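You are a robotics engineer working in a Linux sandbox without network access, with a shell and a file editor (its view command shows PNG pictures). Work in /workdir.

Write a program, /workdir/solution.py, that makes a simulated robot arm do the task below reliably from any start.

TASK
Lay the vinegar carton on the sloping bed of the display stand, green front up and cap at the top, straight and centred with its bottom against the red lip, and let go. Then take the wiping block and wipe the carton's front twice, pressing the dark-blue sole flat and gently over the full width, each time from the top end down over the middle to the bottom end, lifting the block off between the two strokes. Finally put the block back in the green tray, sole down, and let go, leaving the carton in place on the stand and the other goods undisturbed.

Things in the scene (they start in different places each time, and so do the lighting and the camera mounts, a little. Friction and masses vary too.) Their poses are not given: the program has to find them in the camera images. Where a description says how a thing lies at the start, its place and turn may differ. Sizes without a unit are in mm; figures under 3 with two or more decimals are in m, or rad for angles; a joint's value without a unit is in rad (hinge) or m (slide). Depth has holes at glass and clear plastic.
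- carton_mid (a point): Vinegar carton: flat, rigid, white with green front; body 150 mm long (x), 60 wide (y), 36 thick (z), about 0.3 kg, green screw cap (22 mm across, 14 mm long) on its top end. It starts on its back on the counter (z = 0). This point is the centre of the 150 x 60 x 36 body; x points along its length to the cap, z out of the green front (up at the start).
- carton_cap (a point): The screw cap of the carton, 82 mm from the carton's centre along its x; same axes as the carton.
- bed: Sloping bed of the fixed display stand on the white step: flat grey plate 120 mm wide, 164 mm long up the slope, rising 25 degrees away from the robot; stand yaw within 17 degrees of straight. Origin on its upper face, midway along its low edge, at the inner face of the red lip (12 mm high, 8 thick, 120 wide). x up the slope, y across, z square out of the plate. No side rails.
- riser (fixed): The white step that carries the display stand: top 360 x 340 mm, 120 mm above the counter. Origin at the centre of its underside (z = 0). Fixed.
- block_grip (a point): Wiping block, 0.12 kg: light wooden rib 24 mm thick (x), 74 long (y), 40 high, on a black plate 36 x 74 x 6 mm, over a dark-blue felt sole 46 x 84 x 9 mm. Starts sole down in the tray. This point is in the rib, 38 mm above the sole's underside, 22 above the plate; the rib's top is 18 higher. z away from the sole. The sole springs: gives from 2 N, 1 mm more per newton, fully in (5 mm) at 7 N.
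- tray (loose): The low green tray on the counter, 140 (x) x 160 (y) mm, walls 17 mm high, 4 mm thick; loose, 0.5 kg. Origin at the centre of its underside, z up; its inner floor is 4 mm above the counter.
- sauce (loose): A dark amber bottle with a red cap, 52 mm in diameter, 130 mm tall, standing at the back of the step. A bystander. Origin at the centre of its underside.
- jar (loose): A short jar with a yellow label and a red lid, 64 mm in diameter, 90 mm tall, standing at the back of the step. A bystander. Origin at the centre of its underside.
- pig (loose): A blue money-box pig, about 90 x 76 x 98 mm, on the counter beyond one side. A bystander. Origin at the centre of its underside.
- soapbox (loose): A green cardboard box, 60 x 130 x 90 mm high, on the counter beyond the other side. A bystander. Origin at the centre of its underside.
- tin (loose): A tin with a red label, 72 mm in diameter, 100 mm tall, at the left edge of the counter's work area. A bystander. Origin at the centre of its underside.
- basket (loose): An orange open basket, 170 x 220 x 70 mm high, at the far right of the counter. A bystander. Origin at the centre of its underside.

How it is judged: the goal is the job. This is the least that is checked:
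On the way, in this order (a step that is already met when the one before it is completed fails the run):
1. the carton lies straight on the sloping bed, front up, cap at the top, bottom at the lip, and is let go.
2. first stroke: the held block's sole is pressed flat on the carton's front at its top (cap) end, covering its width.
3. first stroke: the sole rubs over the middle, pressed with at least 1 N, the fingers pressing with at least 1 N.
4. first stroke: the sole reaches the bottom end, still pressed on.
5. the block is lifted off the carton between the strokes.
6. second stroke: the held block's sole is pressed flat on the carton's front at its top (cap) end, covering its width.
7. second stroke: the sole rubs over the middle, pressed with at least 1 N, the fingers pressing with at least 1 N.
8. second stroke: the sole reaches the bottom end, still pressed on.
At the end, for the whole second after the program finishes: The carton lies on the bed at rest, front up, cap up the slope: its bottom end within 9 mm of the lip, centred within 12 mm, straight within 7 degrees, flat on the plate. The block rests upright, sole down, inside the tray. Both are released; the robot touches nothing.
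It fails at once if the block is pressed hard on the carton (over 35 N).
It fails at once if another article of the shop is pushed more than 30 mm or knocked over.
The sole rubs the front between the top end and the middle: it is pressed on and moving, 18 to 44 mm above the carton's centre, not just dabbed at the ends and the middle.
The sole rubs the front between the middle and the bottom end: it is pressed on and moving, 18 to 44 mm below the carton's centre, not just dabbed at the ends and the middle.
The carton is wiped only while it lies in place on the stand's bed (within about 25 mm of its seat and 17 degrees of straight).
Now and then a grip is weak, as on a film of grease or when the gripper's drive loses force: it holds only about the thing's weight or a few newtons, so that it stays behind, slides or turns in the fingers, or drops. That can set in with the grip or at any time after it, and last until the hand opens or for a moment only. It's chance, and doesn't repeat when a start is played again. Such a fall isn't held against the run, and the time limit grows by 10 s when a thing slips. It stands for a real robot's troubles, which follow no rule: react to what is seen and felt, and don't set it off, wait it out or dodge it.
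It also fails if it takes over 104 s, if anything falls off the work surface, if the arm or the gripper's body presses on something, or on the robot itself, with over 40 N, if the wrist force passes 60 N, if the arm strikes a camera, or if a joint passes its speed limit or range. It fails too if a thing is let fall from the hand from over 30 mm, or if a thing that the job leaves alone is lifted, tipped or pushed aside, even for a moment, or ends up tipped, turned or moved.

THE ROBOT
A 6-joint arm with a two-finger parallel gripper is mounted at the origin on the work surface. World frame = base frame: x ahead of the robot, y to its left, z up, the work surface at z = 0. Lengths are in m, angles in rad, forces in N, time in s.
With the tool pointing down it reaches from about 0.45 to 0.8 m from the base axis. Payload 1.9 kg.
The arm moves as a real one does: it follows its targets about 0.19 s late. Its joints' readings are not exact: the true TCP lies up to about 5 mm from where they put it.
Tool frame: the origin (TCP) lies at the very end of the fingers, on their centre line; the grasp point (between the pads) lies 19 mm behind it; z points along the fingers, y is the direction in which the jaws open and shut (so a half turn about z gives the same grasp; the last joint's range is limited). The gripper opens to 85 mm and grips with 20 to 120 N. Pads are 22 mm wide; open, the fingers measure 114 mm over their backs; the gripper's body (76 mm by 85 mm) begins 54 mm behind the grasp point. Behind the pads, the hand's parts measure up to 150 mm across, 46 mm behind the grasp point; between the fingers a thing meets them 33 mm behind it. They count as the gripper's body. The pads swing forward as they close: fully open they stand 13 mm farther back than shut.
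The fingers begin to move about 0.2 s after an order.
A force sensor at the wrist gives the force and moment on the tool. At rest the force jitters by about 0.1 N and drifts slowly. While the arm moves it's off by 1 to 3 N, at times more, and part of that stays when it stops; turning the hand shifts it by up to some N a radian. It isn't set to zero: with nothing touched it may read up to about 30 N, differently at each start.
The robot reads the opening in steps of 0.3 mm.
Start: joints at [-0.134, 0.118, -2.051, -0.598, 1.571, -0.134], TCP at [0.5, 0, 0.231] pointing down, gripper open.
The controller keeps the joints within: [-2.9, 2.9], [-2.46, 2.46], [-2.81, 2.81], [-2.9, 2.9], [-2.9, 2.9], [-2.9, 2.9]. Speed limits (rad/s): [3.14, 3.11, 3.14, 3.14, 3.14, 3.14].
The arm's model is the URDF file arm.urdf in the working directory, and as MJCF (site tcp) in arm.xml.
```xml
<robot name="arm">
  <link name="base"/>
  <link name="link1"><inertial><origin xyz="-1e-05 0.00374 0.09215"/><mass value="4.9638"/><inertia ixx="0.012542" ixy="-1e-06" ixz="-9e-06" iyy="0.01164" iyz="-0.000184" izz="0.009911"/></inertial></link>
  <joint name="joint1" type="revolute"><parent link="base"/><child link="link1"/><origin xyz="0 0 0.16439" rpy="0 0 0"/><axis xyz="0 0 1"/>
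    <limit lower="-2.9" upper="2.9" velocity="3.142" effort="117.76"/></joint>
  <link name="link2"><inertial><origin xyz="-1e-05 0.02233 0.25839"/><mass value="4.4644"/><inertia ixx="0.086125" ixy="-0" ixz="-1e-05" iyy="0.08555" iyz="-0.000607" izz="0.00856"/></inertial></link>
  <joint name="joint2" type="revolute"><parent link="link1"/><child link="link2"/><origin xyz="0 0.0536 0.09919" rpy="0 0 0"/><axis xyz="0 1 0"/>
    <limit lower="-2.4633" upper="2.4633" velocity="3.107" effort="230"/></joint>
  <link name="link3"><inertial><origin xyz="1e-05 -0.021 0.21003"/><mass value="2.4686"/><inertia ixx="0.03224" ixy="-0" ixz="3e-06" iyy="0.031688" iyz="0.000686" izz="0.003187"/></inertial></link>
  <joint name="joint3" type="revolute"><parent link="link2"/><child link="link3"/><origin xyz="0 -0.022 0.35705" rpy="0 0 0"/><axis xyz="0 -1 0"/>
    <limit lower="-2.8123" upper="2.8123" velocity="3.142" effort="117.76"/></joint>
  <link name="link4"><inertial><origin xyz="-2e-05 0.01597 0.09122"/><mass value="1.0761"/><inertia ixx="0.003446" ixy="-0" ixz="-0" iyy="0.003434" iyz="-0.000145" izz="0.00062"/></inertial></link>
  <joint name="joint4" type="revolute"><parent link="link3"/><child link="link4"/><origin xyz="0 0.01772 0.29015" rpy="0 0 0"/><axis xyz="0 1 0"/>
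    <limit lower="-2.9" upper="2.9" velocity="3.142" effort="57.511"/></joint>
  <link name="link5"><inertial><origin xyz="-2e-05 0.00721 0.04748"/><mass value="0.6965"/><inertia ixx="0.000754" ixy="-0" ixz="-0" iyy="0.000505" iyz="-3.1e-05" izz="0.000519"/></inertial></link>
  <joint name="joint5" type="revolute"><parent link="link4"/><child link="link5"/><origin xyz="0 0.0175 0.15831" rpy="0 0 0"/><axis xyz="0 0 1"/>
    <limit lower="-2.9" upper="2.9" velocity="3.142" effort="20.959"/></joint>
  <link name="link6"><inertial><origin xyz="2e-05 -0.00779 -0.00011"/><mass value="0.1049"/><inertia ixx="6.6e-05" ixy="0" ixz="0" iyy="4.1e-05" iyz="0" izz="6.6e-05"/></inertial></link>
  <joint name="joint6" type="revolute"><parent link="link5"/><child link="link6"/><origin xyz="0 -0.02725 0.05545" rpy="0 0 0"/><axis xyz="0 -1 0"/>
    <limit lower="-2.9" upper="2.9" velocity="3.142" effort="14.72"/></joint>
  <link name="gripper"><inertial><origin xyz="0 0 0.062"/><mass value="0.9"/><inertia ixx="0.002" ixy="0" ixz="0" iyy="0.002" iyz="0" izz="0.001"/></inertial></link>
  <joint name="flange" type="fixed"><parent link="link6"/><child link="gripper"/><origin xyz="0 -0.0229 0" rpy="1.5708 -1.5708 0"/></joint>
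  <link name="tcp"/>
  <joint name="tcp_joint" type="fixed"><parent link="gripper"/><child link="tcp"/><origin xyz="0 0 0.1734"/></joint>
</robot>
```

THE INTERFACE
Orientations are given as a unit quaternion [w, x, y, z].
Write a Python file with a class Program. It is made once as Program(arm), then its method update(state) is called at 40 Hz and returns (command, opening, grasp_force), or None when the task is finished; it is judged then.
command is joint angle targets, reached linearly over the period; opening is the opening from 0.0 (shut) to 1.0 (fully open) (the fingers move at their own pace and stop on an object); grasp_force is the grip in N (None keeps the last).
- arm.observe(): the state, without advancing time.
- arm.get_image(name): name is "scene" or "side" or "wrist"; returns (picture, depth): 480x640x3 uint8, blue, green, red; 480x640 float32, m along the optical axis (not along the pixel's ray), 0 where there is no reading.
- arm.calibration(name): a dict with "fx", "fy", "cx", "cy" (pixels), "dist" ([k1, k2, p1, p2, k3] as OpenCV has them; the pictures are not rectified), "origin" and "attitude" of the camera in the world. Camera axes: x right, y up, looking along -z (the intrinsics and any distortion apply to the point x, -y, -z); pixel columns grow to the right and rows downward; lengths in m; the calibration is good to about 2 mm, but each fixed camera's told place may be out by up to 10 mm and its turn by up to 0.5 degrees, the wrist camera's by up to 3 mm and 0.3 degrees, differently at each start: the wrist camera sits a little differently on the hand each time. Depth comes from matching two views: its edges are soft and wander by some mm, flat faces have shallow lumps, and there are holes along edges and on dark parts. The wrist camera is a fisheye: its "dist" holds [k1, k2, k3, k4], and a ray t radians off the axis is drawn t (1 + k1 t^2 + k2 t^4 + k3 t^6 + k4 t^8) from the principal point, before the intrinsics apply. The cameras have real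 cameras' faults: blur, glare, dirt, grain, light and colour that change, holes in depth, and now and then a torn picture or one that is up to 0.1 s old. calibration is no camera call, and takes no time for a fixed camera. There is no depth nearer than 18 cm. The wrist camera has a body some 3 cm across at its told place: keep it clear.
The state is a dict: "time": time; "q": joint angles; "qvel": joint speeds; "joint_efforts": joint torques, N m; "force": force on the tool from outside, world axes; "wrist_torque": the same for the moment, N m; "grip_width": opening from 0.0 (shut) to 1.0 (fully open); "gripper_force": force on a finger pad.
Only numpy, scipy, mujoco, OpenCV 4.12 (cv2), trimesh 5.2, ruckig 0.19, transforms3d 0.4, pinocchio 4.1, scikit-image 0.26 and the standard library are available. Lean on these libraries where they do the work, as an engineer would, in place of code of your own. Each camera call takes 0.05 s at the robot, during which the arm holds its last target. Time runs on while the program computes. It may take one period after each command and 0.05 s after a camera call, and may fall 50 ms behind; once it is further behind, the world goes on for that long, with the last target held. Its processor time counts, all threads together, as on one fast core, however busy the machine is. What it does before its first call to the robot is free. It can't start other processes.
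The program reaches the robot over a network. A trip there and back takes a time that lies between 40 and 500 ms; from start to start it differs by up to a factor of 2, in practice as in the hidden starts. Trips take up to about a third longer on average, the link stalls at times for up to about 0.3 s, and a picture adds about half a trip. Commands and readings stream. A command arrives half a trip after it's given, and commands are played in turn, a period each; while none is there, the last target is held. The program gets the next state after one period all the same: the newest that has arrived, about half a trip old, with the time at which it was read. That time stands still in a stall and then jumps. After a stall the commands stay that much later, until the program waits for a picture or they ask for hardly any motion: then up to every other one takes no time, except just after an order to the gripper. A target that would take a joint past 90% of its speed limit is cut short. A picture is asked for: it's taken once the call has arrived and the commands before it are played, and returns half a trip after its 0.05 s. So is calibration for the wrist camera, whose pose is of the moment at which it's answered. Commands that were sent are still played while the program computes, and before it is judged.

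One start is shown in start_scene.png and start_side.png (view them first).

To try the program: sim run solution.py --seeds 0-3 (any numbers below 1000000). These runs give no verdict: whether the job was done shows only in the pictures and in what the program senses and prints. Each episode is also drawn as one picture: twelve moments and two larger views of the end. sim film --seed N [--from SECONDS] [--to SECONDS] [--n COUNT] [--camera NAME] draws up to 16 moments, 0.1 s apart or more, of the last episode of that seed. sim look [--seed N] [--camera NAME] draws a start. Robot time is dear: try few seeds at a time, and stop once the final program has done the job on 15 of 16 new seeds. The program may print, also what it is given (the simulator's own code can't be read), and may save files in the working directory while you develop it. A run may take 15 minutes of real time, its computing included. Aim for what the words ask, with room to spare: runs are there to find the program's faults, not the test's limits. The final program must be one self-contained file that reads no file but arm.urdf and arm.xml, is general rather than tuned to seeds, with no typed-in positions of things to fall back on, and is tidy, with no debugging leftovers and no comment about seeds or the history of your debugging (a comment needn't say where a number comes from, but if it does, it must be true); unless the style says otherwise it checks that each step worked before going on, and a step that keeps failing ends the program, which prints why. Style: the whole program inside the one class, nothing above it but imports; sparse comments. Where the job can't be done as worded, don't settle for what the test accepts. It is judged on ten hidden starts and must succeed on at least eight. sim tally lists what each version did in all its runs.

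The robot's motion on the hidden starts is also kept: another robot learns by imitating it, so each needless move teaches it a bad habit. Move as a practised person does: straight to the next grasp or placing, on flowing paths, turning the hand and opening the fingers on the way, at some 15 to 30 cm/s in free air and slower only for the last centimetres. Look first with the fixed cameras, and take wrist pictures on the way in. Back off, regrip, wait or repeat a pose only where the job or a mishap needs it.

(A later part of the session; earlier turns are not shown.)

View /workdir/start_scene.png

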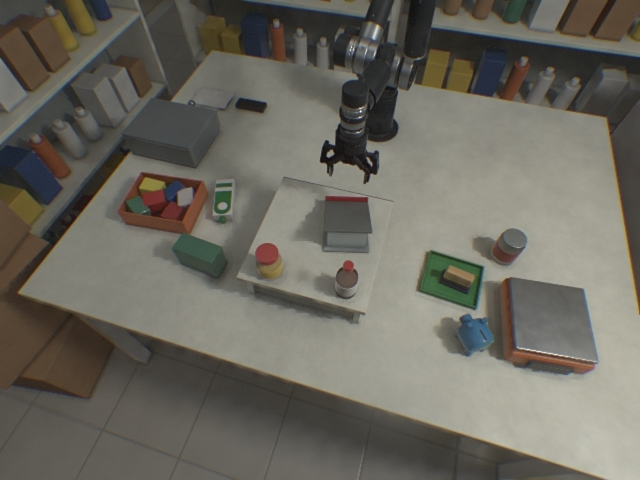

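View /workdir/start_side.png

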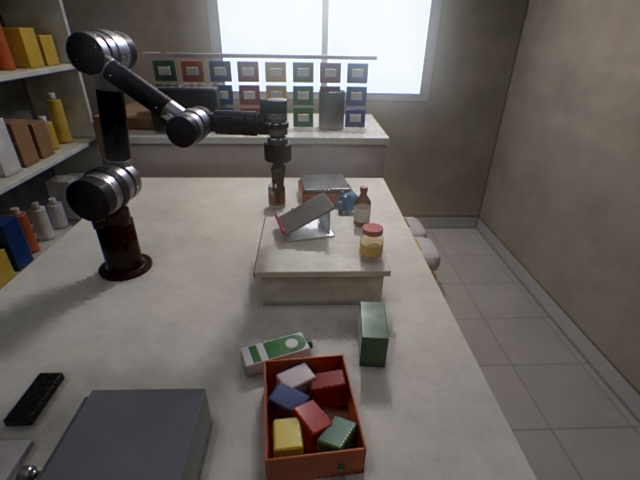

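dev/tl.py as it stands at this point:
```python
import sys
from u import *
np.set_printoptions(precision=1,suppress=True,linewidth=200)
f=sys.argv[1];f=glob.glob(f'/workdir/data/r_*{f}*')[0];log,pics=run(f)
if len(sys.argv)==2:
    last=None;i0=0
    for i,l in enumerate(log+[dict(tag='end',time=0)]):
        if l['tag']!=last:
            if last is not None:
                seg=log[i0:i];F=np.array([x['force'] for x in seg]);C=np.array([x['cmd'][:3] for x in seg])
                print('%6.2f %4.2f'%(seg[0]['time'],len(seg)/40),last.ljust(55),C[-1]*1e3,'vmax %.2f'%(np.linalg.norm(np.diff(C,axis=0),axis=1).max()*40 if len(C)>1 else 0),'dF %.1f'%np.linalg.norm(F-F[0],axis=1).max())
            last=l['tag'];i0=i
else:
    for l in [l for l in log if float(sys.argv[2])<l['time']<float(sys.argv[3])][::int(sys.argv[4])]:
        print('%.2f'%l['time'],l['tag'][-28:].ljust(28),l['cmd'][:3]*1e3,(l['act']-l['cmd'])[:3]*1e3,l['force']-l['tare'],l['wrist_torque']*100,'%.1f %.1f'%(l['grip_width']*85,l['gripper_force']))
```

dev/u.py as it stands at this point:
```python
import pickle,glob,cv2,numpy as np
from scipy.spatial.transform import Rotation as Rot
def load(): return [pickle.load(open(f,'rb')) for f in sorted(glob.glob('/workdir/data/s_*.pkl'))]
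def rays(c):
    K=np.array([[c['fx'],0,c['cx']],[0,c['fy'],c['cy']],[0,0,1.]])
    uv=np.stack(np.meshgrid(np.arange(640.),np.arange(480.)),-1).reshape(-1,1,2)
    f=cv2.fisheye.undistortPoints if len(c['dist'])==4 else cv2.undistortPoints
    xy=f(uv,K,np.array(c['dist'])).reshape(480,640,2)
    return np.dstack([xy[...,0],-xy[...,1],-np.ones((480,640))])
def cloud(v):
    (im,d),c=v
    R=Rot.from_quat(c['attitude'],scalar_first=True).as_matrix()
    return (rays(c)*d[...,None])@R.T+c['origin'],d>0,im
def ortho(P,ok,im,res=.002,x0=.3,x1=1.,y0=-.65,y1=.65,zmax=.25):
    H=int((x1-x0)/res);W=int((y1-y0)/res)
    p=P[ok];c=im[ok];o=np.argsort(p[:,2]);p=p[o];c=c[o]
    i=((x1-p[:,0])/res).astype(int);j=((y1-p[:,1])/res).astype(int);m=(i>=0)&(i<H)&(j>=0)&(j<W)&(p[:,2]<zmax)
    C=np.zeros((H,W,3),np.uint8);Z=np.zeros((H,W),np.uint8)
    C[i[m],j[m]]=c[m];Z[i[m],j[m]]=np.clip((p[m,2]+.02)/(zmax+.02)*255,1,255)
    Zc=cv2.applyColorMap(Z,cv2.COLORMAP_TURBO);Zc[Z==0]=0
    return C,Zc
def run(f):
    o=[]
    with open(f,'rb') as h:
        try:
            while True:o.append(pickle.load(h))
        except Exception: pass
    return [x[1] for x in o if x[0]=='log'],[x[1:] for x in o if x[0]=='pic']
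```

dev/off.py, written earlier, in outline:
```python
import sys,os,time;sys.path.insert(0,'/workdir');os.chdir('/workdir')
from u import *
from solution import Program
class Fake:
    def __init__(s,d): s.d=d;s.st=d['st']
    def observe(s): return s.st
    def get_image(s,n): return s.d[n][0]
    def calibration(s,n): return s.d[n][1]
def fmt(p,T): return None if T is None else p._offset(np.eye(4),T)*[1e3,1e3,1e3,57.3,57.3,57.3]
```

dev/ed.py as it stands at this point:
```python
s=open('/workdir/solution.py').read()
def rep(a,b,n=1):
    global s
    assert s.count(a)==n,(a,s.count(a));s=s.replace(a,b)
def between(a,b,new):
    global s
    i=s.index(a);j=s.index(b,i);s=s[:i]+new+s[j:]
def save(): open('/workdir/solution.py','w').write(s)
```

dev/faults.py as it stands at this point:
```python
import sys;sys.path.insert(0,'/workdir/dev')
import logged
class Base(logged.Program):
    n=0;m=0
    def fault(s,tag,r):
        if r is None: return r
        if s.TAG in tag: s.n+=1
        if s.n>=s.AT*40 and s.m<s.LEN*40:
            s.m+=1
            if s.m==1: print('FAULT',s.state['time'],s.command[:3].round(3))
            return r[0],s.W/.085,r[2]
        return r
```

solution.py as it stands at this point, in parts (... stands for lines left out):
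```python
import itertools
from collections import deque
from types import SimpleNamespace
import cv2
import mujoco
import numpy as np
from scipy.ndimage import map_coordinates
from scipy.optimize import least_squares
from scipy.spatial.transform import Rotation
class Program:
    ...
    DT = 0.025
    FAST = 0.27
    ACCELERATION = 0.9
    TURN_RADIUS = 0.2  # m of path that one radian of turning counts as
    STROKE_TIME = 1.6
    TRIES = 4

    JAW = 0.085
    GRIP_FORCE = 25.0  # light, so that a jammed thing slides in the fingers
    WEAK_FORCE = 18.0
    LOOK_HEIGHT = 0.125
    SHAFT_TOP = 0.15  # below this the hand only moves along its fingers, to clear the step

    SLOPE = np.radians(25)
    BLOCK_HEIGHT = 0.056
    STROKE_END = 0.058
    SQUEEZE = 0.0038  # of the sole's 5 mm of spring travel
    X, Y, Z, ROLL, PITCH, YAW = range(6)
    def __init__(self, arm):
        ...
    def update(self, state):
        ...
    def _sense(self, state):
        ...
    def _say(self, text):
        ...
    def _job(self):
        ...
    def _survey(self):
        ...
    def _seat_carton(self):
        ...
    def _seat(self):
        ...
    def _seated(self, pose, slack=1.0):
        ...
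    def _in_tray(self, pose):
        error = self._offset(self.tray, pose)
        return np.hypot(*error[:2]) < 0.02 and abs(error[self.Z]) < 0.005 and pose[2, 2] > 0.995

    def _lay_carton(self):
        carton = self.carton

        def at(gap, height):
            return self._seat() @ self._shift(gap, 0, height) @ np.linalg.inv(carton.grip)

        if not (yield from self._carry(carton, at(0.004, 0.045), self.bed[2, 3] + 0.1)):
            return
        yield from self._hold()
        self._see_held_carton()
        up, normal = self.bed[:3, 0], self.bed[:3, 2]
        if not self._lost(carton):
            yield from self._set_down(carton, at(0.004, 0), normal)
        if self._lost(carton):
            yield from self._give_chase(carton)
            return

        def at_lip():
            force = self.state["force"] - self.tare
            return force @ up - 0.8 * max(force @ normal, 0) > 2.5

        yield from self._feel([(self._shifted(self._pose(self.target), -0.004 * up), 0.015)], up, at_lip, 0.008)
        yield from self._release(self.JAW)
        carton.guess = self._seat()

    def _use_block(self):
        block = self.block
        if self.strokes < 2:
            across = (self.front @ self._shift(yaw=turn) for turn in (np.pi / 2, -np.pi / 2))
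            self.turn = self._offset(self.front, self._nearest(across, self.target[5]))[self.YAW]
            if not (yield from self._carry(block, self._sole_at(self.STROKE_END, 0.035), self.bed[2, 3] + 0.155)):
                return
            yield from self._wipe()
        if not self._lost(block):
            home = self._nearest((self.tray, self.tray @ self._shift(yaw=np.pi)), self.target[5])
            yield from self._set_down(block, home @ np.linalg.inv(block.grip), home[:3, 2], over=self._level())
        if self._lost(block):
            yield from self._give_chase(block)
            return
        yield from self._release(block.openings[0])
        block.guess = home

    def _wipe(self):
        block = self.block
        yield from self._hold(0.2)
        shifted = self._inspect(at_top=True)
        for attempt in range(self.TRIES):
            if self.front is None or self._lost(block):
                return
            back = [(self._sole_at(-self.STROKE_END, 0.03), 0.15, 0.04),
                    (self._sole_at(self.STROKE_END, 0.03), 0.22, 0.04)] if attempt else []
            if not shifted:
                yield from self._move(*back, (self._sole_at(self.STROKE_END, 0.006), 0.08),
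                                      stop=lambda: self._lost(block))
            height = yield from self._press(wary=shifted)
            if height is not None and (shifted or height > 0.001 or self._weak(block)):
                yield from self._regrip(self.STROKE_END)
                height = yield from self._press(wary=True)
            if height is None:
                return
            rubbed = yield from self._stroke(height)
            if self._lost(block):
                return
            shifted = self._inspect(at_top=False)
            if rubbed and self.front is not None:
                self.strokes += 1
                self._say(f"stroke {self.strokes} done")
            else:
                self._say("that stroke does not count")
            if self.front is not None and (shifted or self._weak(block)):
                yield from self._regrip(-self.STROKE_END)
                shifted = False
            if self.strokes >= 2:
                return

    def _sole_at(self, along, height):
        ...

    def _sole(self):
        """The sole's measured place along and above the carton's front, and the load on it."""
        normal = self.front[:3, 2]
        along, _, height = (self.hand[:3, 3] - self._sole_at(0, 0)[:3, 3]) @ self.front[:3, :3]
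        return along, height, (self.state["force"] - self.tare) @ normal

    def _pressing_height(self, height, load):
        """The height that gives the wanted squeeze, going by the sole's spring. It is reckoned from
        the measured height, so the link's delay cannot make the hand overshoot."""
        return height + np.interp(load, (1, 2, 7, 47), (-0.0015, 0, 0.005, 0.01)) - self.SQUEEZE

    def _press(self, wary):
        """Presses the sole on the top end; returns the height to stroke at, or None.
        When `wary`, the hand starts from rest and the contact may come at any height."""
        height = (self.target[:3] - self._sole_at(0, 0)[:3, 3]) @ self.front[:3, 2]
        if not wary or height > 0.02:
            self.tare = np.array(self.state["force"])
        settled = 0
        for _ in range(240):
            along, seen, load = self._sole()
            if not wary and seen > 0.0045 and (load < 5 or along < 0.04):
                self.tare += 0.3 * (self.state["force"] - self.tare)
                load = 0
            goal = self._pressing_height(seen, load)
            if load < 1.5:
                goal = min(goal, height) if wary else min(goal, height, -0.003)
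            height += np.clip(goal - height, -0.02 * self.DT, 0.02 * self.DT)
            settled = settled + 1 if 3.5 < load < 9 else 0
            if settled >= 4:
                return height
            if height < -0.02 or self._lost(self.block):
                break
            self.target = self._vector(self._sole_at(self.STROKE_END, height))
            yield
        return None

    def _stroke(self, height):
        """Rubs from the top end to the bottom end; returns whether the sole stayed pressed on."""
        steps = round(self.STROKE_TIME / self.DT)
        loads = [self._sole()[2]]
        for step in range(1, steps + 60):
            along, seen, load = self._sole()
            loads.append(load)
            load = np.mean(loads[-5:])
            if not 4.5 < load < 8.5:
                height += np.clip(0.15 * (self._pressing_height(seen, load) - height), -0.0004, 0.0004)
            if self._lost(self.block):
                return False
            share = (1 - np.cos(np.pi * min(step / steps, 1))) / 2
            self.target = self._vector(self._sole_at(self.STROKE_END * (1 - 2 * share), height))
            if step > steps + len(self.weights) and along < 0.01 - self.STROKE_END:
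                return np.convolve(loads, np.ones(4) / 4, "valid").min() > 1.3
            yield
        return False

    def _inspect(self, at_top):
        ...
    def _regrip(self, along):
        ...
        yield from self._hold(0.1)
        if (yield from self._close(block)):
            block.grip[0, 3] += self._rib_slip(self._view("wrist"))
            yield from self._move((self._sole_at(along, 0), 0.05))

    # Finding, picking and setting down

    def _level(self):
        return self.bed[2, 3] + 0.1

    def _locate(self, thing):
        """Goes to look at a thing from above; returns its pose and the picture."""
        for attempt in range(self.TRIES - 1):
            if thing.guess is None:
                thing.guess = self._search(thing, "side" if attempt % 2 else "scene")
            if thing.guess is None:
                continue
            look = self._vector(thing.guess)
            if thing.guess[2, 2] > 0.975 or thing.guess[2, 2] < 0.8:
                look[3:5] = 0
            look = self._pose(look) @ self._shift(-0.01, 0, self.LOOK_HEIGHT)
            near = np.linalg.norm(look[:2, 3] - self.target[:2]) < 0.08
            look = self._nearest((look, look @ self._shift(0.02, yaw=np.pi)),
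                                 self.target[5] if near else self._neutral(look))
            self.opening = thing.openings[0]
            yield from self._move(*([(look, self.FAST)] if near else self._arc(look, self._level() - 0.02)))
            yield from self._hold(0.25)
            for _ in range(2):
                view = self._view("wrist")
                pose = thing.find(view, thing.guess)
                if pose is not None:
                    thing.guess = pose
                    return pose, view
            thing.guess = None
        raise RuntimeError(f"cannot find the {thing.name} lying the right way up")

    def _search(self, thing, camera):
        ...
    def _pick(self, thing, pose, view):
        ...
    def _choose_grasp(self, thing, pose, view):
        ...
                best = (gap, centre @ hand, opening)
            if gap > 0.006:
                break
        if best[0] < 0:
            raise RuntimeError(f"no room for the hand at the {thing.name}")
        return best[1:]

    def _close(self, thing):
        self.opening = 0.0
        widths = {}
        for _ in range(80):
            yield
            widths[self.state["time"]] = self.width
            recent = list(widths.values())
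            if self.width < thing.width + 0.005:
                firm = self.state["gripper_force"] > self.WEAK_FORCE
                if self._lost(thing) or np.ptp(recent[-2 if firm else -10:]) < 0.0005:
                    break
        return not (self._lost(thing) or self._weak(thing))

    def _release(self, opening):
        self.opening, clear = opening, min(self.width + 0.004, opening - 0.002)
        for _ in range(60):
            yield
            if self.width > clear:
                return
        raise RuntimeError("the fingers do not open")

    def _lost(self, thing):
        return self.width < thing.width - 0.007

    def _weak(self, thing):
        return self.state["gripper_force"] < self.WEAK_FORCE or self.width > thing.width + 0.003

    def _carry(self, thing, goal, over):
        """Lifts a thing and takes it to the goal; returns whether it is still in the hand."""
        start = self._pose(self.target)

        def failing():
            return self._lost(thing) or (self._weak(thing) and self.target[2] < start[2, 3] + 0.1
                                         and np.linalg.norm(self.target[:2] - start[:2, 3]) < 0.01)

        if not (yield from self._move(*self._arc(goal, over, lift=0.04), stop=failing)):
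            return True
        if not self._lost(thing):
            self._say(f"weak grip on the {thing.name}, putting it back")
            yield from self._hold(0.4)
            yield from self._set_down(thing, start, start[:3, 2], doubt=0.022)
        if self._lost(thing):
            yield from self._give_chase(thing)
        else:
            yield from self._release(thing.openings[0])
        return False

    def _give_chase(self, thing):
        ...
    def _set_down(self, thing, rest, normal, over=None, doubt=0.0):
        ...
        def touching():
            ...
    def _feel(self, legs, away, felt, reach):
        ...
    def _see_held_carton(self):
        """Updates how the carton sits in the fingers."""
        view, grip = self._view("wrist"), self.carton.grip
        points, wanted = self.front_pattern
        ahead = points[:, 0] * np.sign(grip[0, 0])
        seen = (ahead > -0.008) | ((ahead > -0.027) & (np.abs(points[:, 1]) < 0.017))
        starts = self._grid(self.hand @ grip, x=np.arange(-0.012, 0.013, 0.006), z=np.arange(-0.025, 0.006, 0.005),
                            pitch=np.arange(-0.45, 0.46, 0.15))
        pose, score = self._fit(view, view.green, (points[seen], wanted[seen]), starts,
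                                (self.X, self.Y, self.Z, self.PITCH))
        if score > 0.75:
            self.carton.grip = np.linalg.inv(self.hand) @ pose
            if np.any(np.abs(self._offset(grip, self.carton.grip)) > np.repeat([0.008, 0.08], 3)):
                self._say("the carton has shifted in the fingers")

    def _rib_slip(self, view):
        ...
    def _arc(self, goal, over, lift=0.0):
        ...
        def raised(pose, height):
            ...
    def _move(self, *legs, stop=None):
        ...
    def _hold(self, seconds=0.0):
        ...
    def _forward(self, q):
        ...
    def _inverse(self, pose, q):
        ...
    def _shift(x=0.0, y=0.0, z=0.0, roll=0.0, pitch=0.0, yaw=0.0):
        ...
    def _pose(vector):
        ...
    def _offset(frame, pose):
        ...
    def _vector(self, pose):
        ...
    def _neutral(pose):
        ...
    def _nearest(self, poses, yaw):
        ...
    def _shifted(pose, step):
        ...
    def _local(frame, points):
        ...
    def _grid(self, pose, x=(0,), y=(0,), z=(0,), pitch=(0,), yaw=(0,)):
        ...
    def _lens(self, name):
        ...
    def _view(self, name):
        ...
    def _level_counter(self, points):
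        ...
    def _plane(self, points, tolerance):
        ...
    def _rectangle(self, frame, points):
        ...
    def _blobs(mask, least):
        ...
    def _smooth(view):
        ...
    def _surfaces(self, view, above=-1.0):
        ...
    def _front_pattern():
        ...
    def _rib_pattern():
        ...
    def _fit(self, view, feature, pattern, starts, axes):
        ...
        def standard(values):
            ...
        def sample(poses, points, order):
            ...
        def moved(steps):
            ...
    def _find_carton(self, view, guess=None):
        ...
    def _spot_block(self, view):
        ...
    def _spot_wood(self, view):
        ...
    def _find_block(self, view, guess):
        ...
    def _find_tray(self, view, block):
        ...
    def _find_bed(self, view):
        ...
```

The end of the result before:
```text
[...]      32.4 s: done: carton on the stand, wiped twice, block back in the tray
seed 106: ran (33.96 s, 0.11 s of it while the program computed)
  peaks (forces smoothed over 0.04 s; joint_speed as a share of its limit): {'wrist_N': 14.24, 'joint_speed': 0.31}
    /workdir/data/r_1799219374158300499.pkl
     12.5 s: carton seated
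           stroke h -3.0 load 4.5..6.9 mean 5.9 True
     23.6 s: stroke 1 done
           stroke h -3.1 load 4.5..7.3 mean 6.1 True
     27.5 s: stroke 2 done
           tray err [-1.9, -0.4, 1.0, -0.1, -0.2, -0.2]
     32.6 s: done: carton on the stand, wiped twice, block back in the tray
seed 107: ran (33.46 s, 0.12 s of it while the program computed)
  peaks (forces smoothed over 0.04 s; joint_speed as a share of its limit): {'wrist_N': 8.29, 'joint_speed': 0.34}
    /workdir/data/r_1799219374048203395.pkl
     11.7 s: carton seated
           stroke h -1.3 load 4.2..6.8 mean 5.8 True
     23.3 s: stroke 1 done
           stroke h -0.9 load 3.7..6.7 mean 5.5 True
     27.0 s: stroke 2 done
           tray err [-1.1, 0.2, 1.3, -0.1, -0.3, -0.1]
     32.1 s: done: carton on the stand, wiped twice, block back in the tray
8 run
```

```bash
cd /workdir/dev; python tl.py 4325202203 30.8 33.8 3 | cut -c1-130; echo; python tl.py 0207052474 21.5 28.5 6| cut -c1-130; python - <<'E'
from u import *
ims=[]
for k in('4325202203','0207052474'):
    log,pics=run(glob.glob(f'../data/r_*{k}*')[0]);ims.append(np.hstack([cv2.normalize(p[1][0][:,100:480],None,0,255,cv2.NORM_MINMAX) for p in pics[-5:]]))
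cv2.imwrite('../pics/a.png',np.vstack(ims))
E
```

View /workdir/pics/a.png

```text
30.82 _block/_set_down/_feel/_move [450.3 324.5  36.1] [ 2.  -3.1 50.8] [-0.5 -0.5 -0.5] [-0.7 -2.8 -1.9] 23.5 30.2
30.90 _block/_set_down/_feel/_move [450.3 324.5  32.3] [ 1.5 -3.4 37.5] [-0.1 -0.4 -0.4] [-1.2 -2.5 -0.9] 23.5 30.2
30.98 _block/_set_down/_feel/_move [450.3 324.5  29.3] [ 1.  -3.7 26.2] [ 0.7  0.2 -0.1] [-1.  -2.9 -0.3] 23.5 30.2
31.06 _block/_set_down/_feel/_move [450.3 324.5  27.4] [ 0.8 -3.8 19.5] [-0.6  0.4 -0. ] [-1.1 -2.7 -0.6] 23.5 30.2
31.12 _block/_set_down/_feel/_move [450.3 324.5  25.9] [ 1.  -3.4 16.1] [-0.2  0.1  0.2] [-2.8 -3.7 -0.7] 23.5 30.2
31.21 _block/_set_down/_feel/_move [450.3 324.5  24.4] [ 1.1 -2.4 13.1] [-0.1 -0.2  0.3] [-0.6 -2.9 -1.4] 23.5 30.2
31.27 _block/_set_down/_feel/_move [450.3 324.5  22.9] [ 0.8 -1.8 11.3] [-0.2 -0.4  0.3] [-1.6 -3.2 -1.6] 23.5 30.2
31.36 _use_block/_set_down/_feel   [450.3 324.5  21.6] [ 0.3 -1.2  9. ] [ 0.   0.  -0.4] [-0.9 -2.4 -0.8] 23.5 30.2
31.43 _use_block/_set_down/_feel   [450.3 324.5  20.9] [-0.1 -0.8  7.3] [-0.2 -0.1 -0. ] [-1.7 -2.6 -0.8] 23.5 30.2
31.49 _use_block/_set_down/_feel   [450.3 324.5  20.7] [-0.3 -0.6  6. ] [0.1 0.2 0.3] [-1.9 -2.8 -0.9] 23.5 30.2
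31.58 _use_block/_set_down/_feel   [450.3 324.5  20.5] [-0.5 -0.5  4. ] [-0.1  0.3  0.2] [-1.  -2.7 -1.7] 23.5 30.2
31.66 _use_block/_set_down/_feel   [450.3 324.5  20.4] [-0.7 -0.4  2.5] [-0.3  0.4  1.6] [ 0.2 -3.4 -0.3] 23.5 30.5
31.73 _use_block/_release          [450.3 324.5  21. ] [-0.7 -0.4  0.9] [-0.8 -0.4  3.5] [-16.8   0.2  -2.8] 23.5 30.6
31.80 _use_block/_release          [450.3 324.5  22.5] [-0.7 -0.4 -1.3] [-0.7 -0.1  4.2] [-12.5  -9.7  -0.9] 23.5 30.8
31.88 _use_block/_release          [450.3 324.5  22.8] [-0.6 -0.3 -2. ] [-1.2 -0.5  4.5] [-17.6   6.8  -2.5] 23.5 30.8
31.96 _use_block/_release          [450.3 324.5  22.8] [-0.3 -0.2 -2.1] [-1.2 -0.3  4.6] [-17.3   7.2  -2.5] 23.5 30.8
32.00 _use_block/_release          [450.3 324.5  22.8] [-0.2 -0.1 -2.1] [-1.2 -0.2  4.4] [-17.5   6.2  -3.2] 23.5 30.8
32.11 _locate/_move                [450.3 324.5  22.8] [-0.2 -0.  -2. ] [-1.1 -0.3  3.4] [-6.4 11.9 -1.3] 29.5 1.1
32.17 _locate/_move                [450.3 324.4  23.4] [-0.2 -0.  -2.6] [-1.  -0.2  2.8] [-6.7 11.1 -1. ] 39.1 0.7
32.23 _locate/_move                [450.3 324.2  26.9] [-0.4  0.1 -6.2] [0.1 0.1 1.2] [-1.4 -2.5 -0.4] 48.1 0.0
32.33 _locate/_move                [450.5 323.7  35.4] [ -0.6   0.6 -14.1] [-0.2  0.3  1.2] [-1.5 -2.6 -1.1] 55.0 0.0
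32.38 _locate/_move                [450.8 322.9  48.8] [ -0.8   1.4 -27.2] [-0.3  0.3  1. ] [-2.1 -2.4 -1.1] 55.0 0.0
32.47 _locate/_move                [451.2 321.9  66.8] [ -1.1   2.5 -44.5] [-0.1  0.2  1. ] [-2.7 -2.7 -0.5] 55.0 0.0
32.56 _locate/_move                [451.6 320.7  86.8] [ -1.6   3.7 -62.7] [-0.2  0.5  0.7] [-1.7 -2.2 -0.6] 55.0 0.0
32.62 _locate/_move                [452.  319.5 107. ] [ -2.    4.9 -79.1] [-1.   0.2 -0.2] [-2.4 -2.2 -0.7] 55.0 0.0
32.70 _locate/_move                [452.4 318.3 127.2] [ -2.2   6.2 -90.9] [-0.5  0.5  0.6] [-1.7 -2.9 -1.2] 55.0 0.0
32.77 _locate/_move                [452.8 317.2 146.7] [ -2.8   7.2 -97.9] [0.  0.3 1. ] [-1.2 -4.  -1.1] 55.0 0.0
32.86 _locate/_move                [453.1 316.2 162.9] [ -3.9   7.8 -96.6] [-0.1  0.6  1.7] [-0.2 -0.6 -1.9] 55.0 0.0
32.92 _locate/_move                [453.4 315.5 174.3] [ -3.9   8.  -91.3] [-1.2  0.1  0.7] [-1.9 -2.8 -0.7] 55.0 0.0
33.01 _locate/_hold                [453.5 315.1 180.7] [ -3.2   7.5 -75.6] [-0.9 -0.4  1.9] [-1.7 -2.8 -1.2] 55.0 0.0
33.08 _locate/_hold                [453.5 315.  182.7] [ -2.6   6.7 -57.7] [0.5 0.7 1.5] [-2.6 -3.  -0.9] 55.0 0.0
33.15 _locate/_hold                [453.5 315.  182.8] [ -2.    5.9 -41. ] [0.6 0.7 2.3] [-2.6 -2.3 -1.9] 55.0 0.0
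33.22 _locate/_hold                [453.5 315.  182.8] [ -1.6   5.2 -26.3] [ 0.2 -0.1  1.9] [-2.9 -2.6 -1.4] 55.0 0.0
33.30 _locate/_hold                [453.5 315.  182.8] [ -1.3   4.4 -12.5] [-0.6  0.1  2.1] [-2.3 -1.7 -0.5] 55.0 0.0
33.37 _locate/_hold                [453.5 315.  182.8] [-1.2  3.9 -5.6] [0.2 0.1 1.7] [-2.4 -2.2 -1. ] 55.0 0.0

21.51 _use_block/_wipe/_press      [625.5 -23.8 261.5] [-3.9 -1.4  5.5] [-0.1 -0.1  0.1] [-10.7  31.3  -4.1] 23.5 26.4
21.67 _use_block/_wipe/_press      [626.2 -23.7 259.9] [-3.1 -1.8  6.6] [-0.2 -0.4 -0.1] [-10.8  31.5  -4.7] 23.5 26.4
21.81 _use_block/_wipe/_press      [626.2 -23.7 259.9] [-1.9 -1.3  4.1] [ 0.3 -0.3  0.2] [-10.4  31.7  -4.1] 23.5 26.4
21.96 _use_block/_wipe/_press      [627.  -23.6 258.2] [-1.5 -0.6  3.1] [ 0.1 -0.   0.1] [-10.3  31.5  -4. ] 23.5 26.4
22.11 _use_block/_wipe/_press      [627.3 -23.5 257.6] [-1.2 -0.5  2.9] [-2.  -1.1  2.3] [-20.1  57.5  -6.1] 23.5 26.5
22.26 _use_block/_wipe/_stroke     [627.  -23.6 258.1] [-0.2 -0.2  1.3] [-2.3 -0.3  3. ] [-17.5  59.1  -4.9] 23.5 26.4
22.41 _use_block/_wipe/_stroke     [626.  -23.7 256.7] [1.4 0.2 1.4] [-1.3 -0.4  3.5] [-14.6  31.6  -5.5] 23.5 26.4
22.56 _use_block/_wipe/_stroke     [620.9 -24.5 253.3] [6.4 1.  4.8] [-1.3 -0.5  3.4] [-16.   32.9  -6.8] 23.5 26.4
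22.71 _use_block/_wipe/_stroke     [611.7 -25.8 248.5] [15.6  2.4 10.4] [ 0.  -0.9  3.8] [-15.7  11.3  -6.9] 23.5 26.4
22.86 _use_block/_wipe/_stroke     [599.3 -27.7 242.5] [23.2  5.2 11.5] [-0.1  0.3  4.4] [-10.2   7.2  -4.8] 23.5 26.5
23.01 _use_block/_wipe/_stroke     [585.4 -29.8 234.6] [28.2  5.9 13.3] [ 0.4 -0.2  5. ] [ -1.  -10.7  -2.1] 23.5 26.8
23.16 _use_block/_wipe/_stroke     [570.5 -32.  226.9] [31.3  5.5 16. ] [ 0.3 -1.1  5.8] [-3.5 -2.6 -2.6] 23.5 26.7
23.30 _use_block/_wipe/_stroke     [556.  -34.1 219.6] [33.1  5.5 16.5] [-0.7 -0.9  6.8] [-2.5 -6.8 -3.2] 23.5 26.8
23.45 _use_block/_wipe/_stroke     [543.2 -36.  213.5] [31.5  5.2 15. ] [-0.4 -0.1  6.3] [ -2.6 -10.2  -3.2] 23.5 26.9
23.61 _use_block/_wipe/_stroke     [533.3 -37.5 208.7] [26.1  4.4 12.2] [0.1 0.5 6.2] [ -2.8 -11.3  -3.7] 23.5 26.9
23.75 _use_block/_wipe/_stroke     [527.1 -38.4 205.8] [19.9  3.4  9.1] [ 0.9 -0.2  7.1] [ -3.  -11.6  -3.4] 23.5 26.9
23.91 _use_block/_wipe/_stroke     [525.1 -38.7 204.8] [10.7  2.1  5. ] [ 0.1 -0.3  6.5] [-3.3 -8.9 -2.7] 23.5 26.9
24.26 _use_block/_wipe/_move       [525.1 -38.7 204.8] [0.7 0.2 1.2] [-0.3 -0.   5.3] [ 1.3 -0.5 -1.2] 23.5 26.8
24.41 _use_block/_wipe/_move       [522.8 -39.  210.7] [ 2.6  0.4 -4.8] [-0.2  0.3  5. ] [3.1 0.8 0.5] 23.5 26.8
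24.55 _use_block/_wipe/_move       [520.9 -39.3 230.6] [  4.3   0.5 -24.9] [0.  0.4 5.6] [ 3.2 -2.2 -0.8] 23.5 26.8
24.70 _use_block/_wipe/_move       [532.1 -37.5 249.1] [ -9.6  -1.6 -40.6] [ 0.4 -0.2 -1.5] [-10.5  35.9  -3.9] 23.5 26.1
24.87 _use_block/_wipe/_move       [552.9 -34.4 261.3] [-33.   -4.6 -37.2] [-0.6 -0.7 -0.6] [-9.1 37.  -3.5] 23.5 26.1
25.01 _use_block/_wipe/_move       [581.8 -30.1 274.6] [-52.2  -9.5 -32.7] [-0.3 -0.2  1.3] [-11.7  33.7  -4.3] 23.5 26.1
25.17 _use_block/_wipe/_move       [610.8 -25.9 277.9] [-60.8 -11.3 -20.4] [-0.3 -0.7 -1.3] [-11.3  34.   -3.7] 23.5 26.1
25.27 _use_block/_wipe/_press      [621.8 -24.3 269.1] [-54.1 -10.5  -1.5] [0. 0. 0.] [-9.9 32.8 -3.9] 23.5 26.1
25.46 _use_block/_wipe/_press      [623.3 -24.1 266. ] [-21.  -6.  10.] [ 0.1  0.4 -0.1] [-9.7 23.  -4.1] 23.5 26.1
25.61 _use_block/_wipe/_press      [624.6 -23.9 263.3] [-9.7 -3.9  7.2] [-0.3 -0.5  0.2] [-10.7  29.4  -4.1] 23.5 26.1
25.76 _use_block/_wipe/_press      [625.8 -23.7 260.7] [-5.8 -1.9  4.8] [-0.2  0.3  0. ] [-10.7  31.7  -4.2] 23.5 26.1
25.91 _use_block/_wipe/_press      [626.2 -23.7 259.9] [-3.2 -0.8  4.1] [0.3 0.1 0. ] [-11.   31.1  -3.4] 23.5 26.1
26.03 _use_block/_wipe/_press      [626.7 -23.6 258.8] [-2.2 -0.4  3.4] [ 0.2 -0.6  0.7] [-10.6  31.7  -3.8] 23.5 26.1
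26.21 _use_block/_wipe/_press      [627.8 -23.4 256.5] [-2.  -0.2  3.5] [ 0.1 -0.   0.2] [-11.   32.7  -3.9] 23.5 26.1
26.36 _use_block/_wipe/_press      [628.5 -23.3 255. ] [-1.9 -0.2  4. ] [0.4 0.1 0.1] [-10.3  32.3  -3.5] 23.5 26.1
26.50 _use_block/_wipe/_press      [629.2 -23.2 253.5] [-1.6 -0.2  3.7] [-2.5 -0.   2.1] [-6.8 60.  -1.3] 23.5 26.5
26.67 _use_block/_wipe/_stroke     [628.8 -23.3 254.4] [-0.3 -0.1  1.2] [-3.5 -0.3  3.6] [-6.  77.5  0.9] 23.5 26.7
26.81 _use_block/_wipe/_stroke     [627.8 -23.4 254. ] [1.2 0.1 0.3] [-3.6  0.2  4.9] [-5.3 76.2  1.4] 23.5 26.8
26.97 _use_block/_wipe/_stroke     [623.1 -24.2 251.7] [6.  0.8 2.5] [-4.1 -0.2  4.8] [-3.8 80.   1.6] 23.5 26.8
27.11 _use_block/_wipe/_stroke     [614.4 -25.5 247.5] [14.7  2.1  6.9] [-2.8 -0.5  4.9] [-12.3  59.8  -3.1] 23.5 26.8
27.26 _use_block/_wipe/_stroke     [602.4 -27.2 241.8] [22.9  4.7 10.7] [-0.1 -0.3  6.8] [-15.1  -8.7  -8.4] 23.5 26.9
27.40 _use_block/_wipe/_stroke     [588.3 -29.3 235. ] [29.6  6.6 13.9] [-0.2 -0.6  6.9] [-0.2 -8.3 -1.9] 23.5 26.9
27.55 _use_block/_wipe/_stroke     [573.1 -31.6 227.7] [33.8  7.3 15.9] [-0.2  0.3  7.2] [-0.6 -7.3 -2.2] 23.5 26.9
27.71 _use_block/_wipe/_stroke     [558.4 -33.8 220.6] [34.4  7.2 16.2] [1.  0.6 6.8] [-0.6 -7.7 -2.9] 23.5 26.9
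27.86 _use_block/_wipe/_stroke     [545.2 -35.7 214.3] [32.9  6.9 15.4] [ 0.7 -0.8  6. ] [-0.9 -8.1 -3.2] 23.5 26.9
28.01 _use_block/_wipe/_stroke     [534.7 -37.3 209.3] [28.6  6.2 13.3] [-0.6 -0.5  7. ] [-0.8 -8.7 -2.9] 23.5 26.9
28.15 _use_block/_wipe/_stroke     [527.9 -38.3 206. ] [22.7  5.2 10.4] [-0.3 -0.3  6.5] [-0.8 -8.6 -2.6] 23.5 27.0
28.31 _use_block/_wipe/_stroke     [525.3 -38.7 204.8] [13.6  3.8  6.2] [-0.4 -0.9  6.3] [-2.  -6.8 -3.3] 23.5 26.9
28.47 _block/_set_down/_feel/_move [525.1 -38.7 204.7] [1.3 1.2 0.9] [ 0.3 -0.3  0.2] [-1.7 -2.7 -3.2] 23.5 26.9
```

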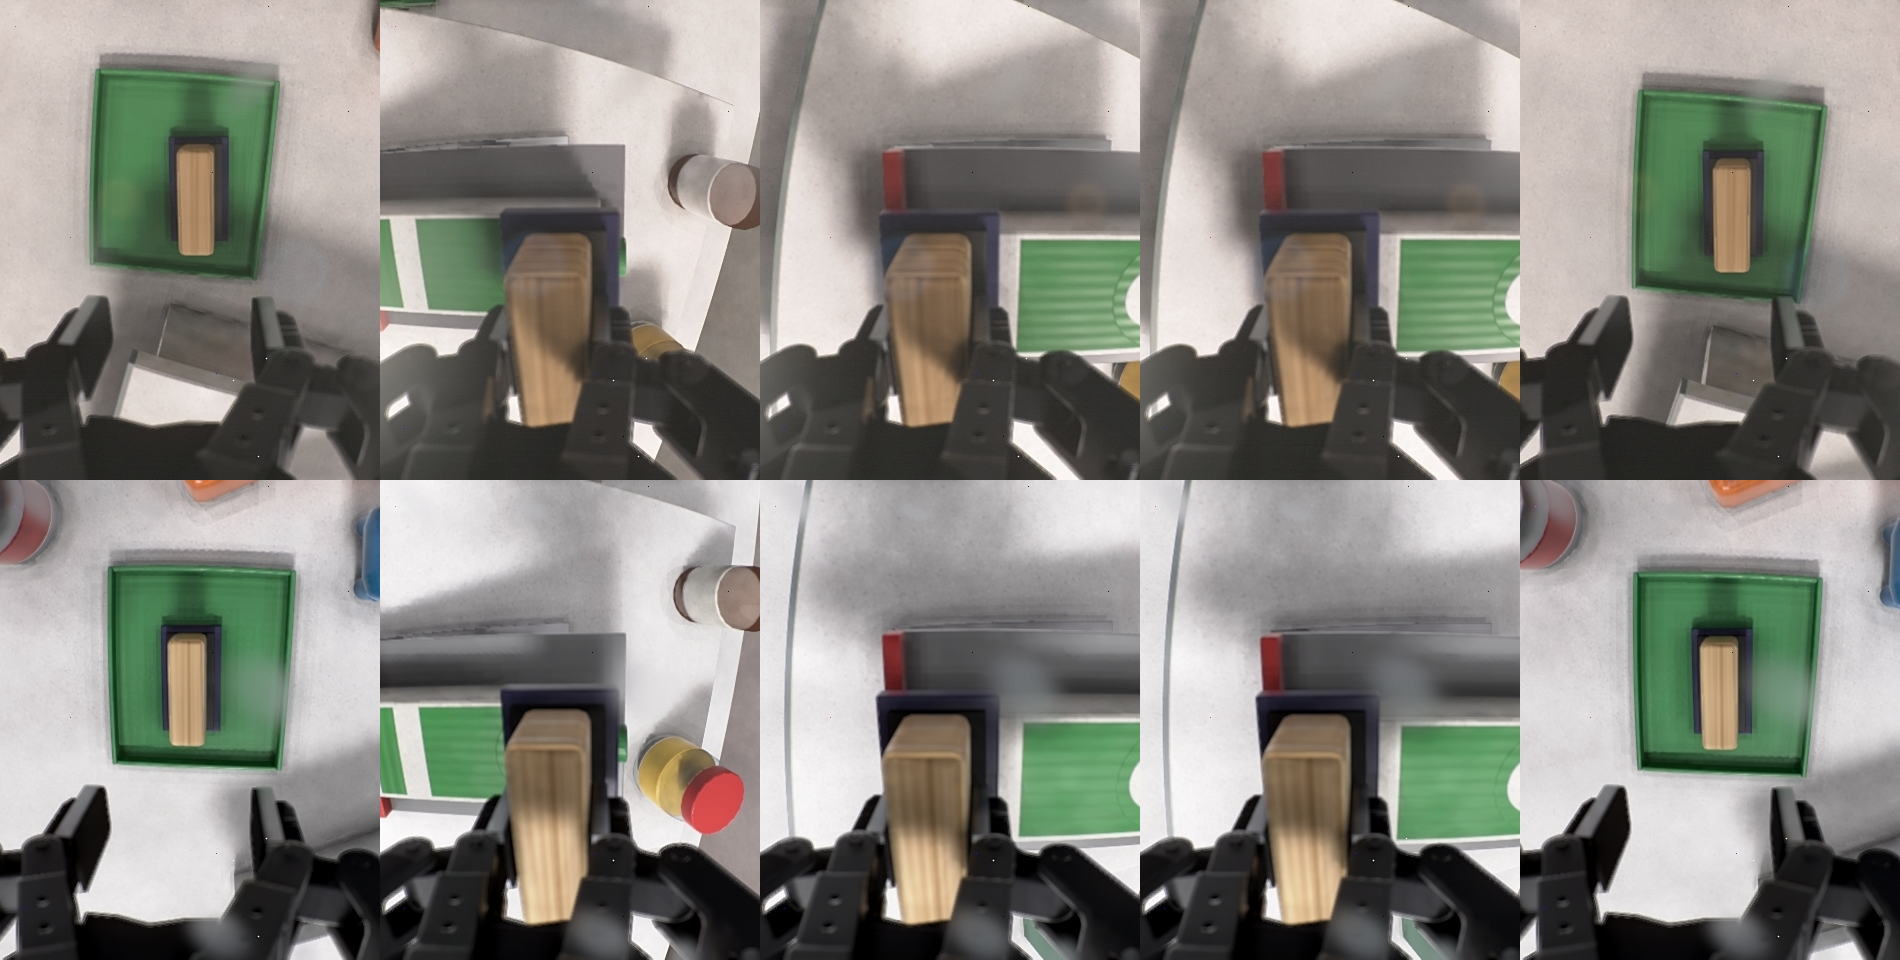

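```bash
cd /workdir/dev; python - <<'E'
from off import *
for f in sorted(glob.glob('data/r_*')):
    log,pics=run(f);o=[]
    for i in range(1,len(log)):
        if '_stroke' in log[i]['tag'] and '_stroke' not in log[i-1]['tag']: a=i
        if '_stroke' in log[i-1]['tag'] and '_stroke' not in log[i]['tag']:
            n=Program._pose(log[a]['cmd'])[:3,2];o.append((log[i-1]['cmd'][:3]-log[a+4]['cmd'][:3])@n*1e3)
    print(np.array(o),end=' ')
from ed import *
rep('''        if not (yield from self._carry(carton, at(0.004, 0.045), self.bed[2, 3] + 0.1)):''','''        if not (yield from self._carry(carton, at(0.004, 0.045))):''')
rep("        self._see_held_carton()\n","        doubt = 0.0 if self._see_held_carton() else self.SLIP\n")
rep("self._set_down(carton, at(0.004, 0), normal)","self._set_down(carton, at(0.004, 0), normal, doubt=doubt)")
rep("doubt=0.022)","doubt=self.SLIP)")
rep("    LOOK_HEIGHT","    SLIP = 0.022  # how far a thing may have slid and still be held\n    LOOK_HEIGHT")
rep('"""Updates how the carton sits in the fingers."""','"""Updates how the carton sits in the fingers; returns whether that could be seen."""')
rep('''                self._say("the carton has shifted in the fingers")
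''','''                self._say("the carton has shifted in the fingers")
        return score > 0.75
''')
rep("self._sole_at(self.STROKE_END, 0.035), self.bed[2, 3] + 0.155))","self._sole_at(self.STROKE_END, 0.035)))")
rep('''        block = self.block
        if self.strokes < 2:
''','''        block, over = self.block, self._level(loaded=True)
        if self.strokes < 2:
''')
rep('''            yield from self._wipe()
''','''            yield from self._wipe()
            over = self.bed[2, 3] + 0.1
''')
rep("over=self._level())","over=over)")
rep('''    def _level(self):
        return self.bed[2, 3] + 0.1
''','''    def _level(self, loaded=False):
        """The height at which the TCP may cross the stand."""
        return self.bed[2, 3] + (0.075 if self.front is None else 0.125) + 0.027 * loaded
''')
rep("self._level() - 0.02","self._level()")
rep("def _carry(self, thing, goal, over):","def _carry(self, thing, goal):");rep("self._arc(goal, over, lift=0.04)","self._arc(goal, self._level(loaded=True), lift=0.04)")
rep("np.hypot(*error[:2]) < 0.02 and","np.hypot(*error[:2]) < 0.025 and")
rep("height > 0.001 or","height > 0.002 or")
between("    def _close(","    def _lost(",'''    def _close(self, thing):
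        """Closes the fingers until they rest; returns whether the grip is good."""
        self.opening = 0.0
        widths = {}
        for _ in range(120):
            yield
            widths[self.state["time"]] = self.width
            count = 2 if self.state["gripper_force"] > self.WEAK_FORCE else 10
            resting = len(widths) >= count and np.ptp(list(widths.values())[-count:]) < 0.0005
            if self._lost(thing) or (resting and self.width < thing.width + 0.005):
                break
        return not (self._lost(thing) or self._weak(thing))

    def _release(self, opening):
        self.opening, clear = opening, min(self.width + 0.004, opening - 0.002)
        for _ in range(120):
            yield
            if self.width > clear:
                return
        raise RuntimeError("the fingers do not open")

''')
rep("range(1, steps + 60)","range(1, steps + 100)")
rep('''            shifted = self._inspect(at_top=False)
''','''            sunk = self._commanded_height()
            shifted = self._inspect(at_top=False) or sunk < height - 0.003 or sunk < -0.009
''')
rep("        height = (self.target[:3] - self._sole_at(0, 0)[:3, 3]) @ self.front[:3, 2]\n","        height = self._commanded_height()\n")
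rep('''    def _pressing_height(''','''    def _commanded_height(self):
        return (self.target[:3] - self._sole_at(0, 0)[:3, 3]) @ self.front[:3, 2]

    def _pressing_height(''')
save()
E
cat >> faults.py <<'E'
class Feign(logged.Program):
    """reports a low pad force from a moment on, until the hand opens"""
    n=0;over=False
    def fault(s,tag,r):
        if s.TAG in tag: s.n+=1
        return r
    def _sense(s,st):
        if s.n>=s.AT*40 and not s.over:
            if st['gripper_force']<2: s.over=True
            st=dict(st,gripper_force=st['gripper_force']*.4)
        super()._sense(st)
E
mk(){ echo "import sys;sys.path.insert(0,'/workdir/dev')
from faults import $1
class Program($1): TAG='$3';AT=$4;W=$5;LEN=$6" > f_$2.py; }
mk Feign w1 _lay_carton/_carry 0.4 0 0; mk Feign w2 _stroke 0.8 0 0; mk Feign w3 _use_block/_carry 1.5 0 0; mk Base c1 _lay_carton/_carry 0.05 .064 .7
cd ..; mv data/r_* data/old; for x in w1:26 w2:27 w3:28 c1:29; do sim run dev/f_${x%:*}.py --seeds ${x#*:} | grep -v -e "seat err" -e drawn -e printed > dev/o_${x%:*} & done; wait; cat dev/o_*
```

```text
seed 29: ran (41.62 s, 0.13 s of it while the program computed)
  peaks (forces smoothed over 0.04 s; joint_speed as a share of its limit): {'wrist_N': 11.37, 'joint_speed': 0.38}
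    /workdir/data/r_1799219569327873197.pkl
           grasp carton [534.5, 339.3, 41.1, 0.2, -0.3, 27.3] [0.0, 0.0, -31.0, 0.0, -0.0, 0.0] 0.085
    FAULT 4.7417 [0.535 0.339 0.01 ]
      5.1 s: weak grip on the carton, putting it back
      5.9 s: the carton slipped out
           grasp carton [534.8, 339.6, 42.1, 0.3, -0.2, 27.5] [0.0, -0.0, -31.0, 0.0, 0.0, 0.0] 0.085
     17.6 s: carton seated
           grasp block [544.6, -366.2, 64.6, 0.3, -1.1, 111.7] [0.0, -0.0, -35.0, 0.0, 0.0, 180.0] 0.055
           stroke h -11.9 load 4.1..7.9 mean 6.3 True
     29.7 s: stroke 1 done
           stroke h -11.2 load 4.9..6.7 mean 5.9 True
     34.3 s: stroke 2 done
           tray err [-0.2, -5.8, 1.1, -0.0, 0.1, 1.0]
     40.3 s: done: carton on the stand, wiped twice, block back in the tray
1 run
seed 26: ran (45.91 s, 0.17 s of it while the program computed)
  peaks (forces smoothed over 0.04 s; joint_speed as a share of its limit): {'wrist_N': 13.34, 'joint_speed': 0.28}
    /workdir/data/r_1799219569326522650.pkl
           grasp carton [464.1, 325.9, 39.8, 0.2, -0.1, -12.0] [0.0, 0.0, -31.0, 0.0, -0.0, 0.0] 0.085
      5.3 s: weak grip on the carton, putting it back
           grasp carton [464.8, 328.0, 42.0, 0.2, -0.1, -12.2] [0.0, -0.0, -31.0, 0.0, 0.0, 0.0] 0.085
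     22.7 s: carton seated
           grasp block [518.7, -343.3, 63.3, 0.3, 0.3, 83.0] [-0.0, 0.0, -35.0, -0.0, -0.0, 180.0] 0.055
           stroke h -4.0 load 4.1..6.8 mean 5.6 True
     35.0 s: stroke 1 done
           stroke h -4.1 load 4.1..6.6 mean 5.6 True
     39.1 s: stroke 2 done
           tray err [0.8, -0.6, 2.0, 0.6, -0.3, 0.1]
     44.5 s: done: carton on the stand, wiped twice, block back in the tray
1 run
seed 27: ran (39.45 s, 0.1 s of it while the program computed)
  peaks (forces smoothed over 0.04 s; joint_speed as a share of its limit): {'wrist_N': 12.98, 'joint_speed': 0.27}
    /workdir/data/r_1799219569454456127.pkl
           grasp carton [417.9, 419.8, 36.9, -0.1, -0.4, -0.4] [0.0, -0.0, -31.0, 0.0, 0.0, 0.0] 0.085
     13.5 s: carton seated
           grasp block [445.5, -403.8, 60.0, -0.1, -0.2, 66.0] [0.0, 0.0, -35.0, -0.0, 0.0, 180.0] 0.055
           stroke h -5.2 load 4.7..7.3 mean 6.1 True
     26.5 s: stroke 1 done
     26.5 s: gripping the block afresh
           stroke h -3.3 load 4.4..8.5 mean 6.7 True
     32.1 s: stroke 2 done
           tray err [-0.9, 1.4, 1.9, -0.1, 0.2, 1.1]
     38.1 s: done: carton on the stand, wiped twice, block back in the tray
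1 run
seed 28: ran (36.73 s)
  peaks (forces smoothed over 0.04 s; joint_speed as a share of its limit): {'wrist_N': 13.47, 'joint_speed': 0.36}
    /workdir/data/r_1799219569326142451.pkl
           grasp carton [506.7, -275.4, 37.1, -0.3, -0.5, -5.4] [-0.0, -0.0, -31.0, -0.0, -0.0, 0.0] 0.085
     11.3 s: carton seated
           grasp block [527.8, 321.7, 60.6, 0.5, 0.5, 103.1] [0.0, 0.0, -35.0, -0.0, -0.0, -0.0] 0.055
     21.3 s: gripping the block afresh
           stroke h -3.3 load 4.4..11.0 mean 8.2 True
     25.8 s: stroke 1 done
           stroke h -3.6 load 4.4..7.6 mean 6.3 True
     29.8 s: stroke 2 done
           tray err [0.1, 0.9, 1.8, 0.2, -0.4, 1.4]
     35.4 s: done: carton on the stand, wiped twice, block back in the tray
1 run
Traceback (most recent call last):
  File "<stdin>", line 1, in <module>
  File "/workdir/dev/off.py", line 2, in <module>
    from u import *
ModuleNotFoundError: No module named 'u'
```

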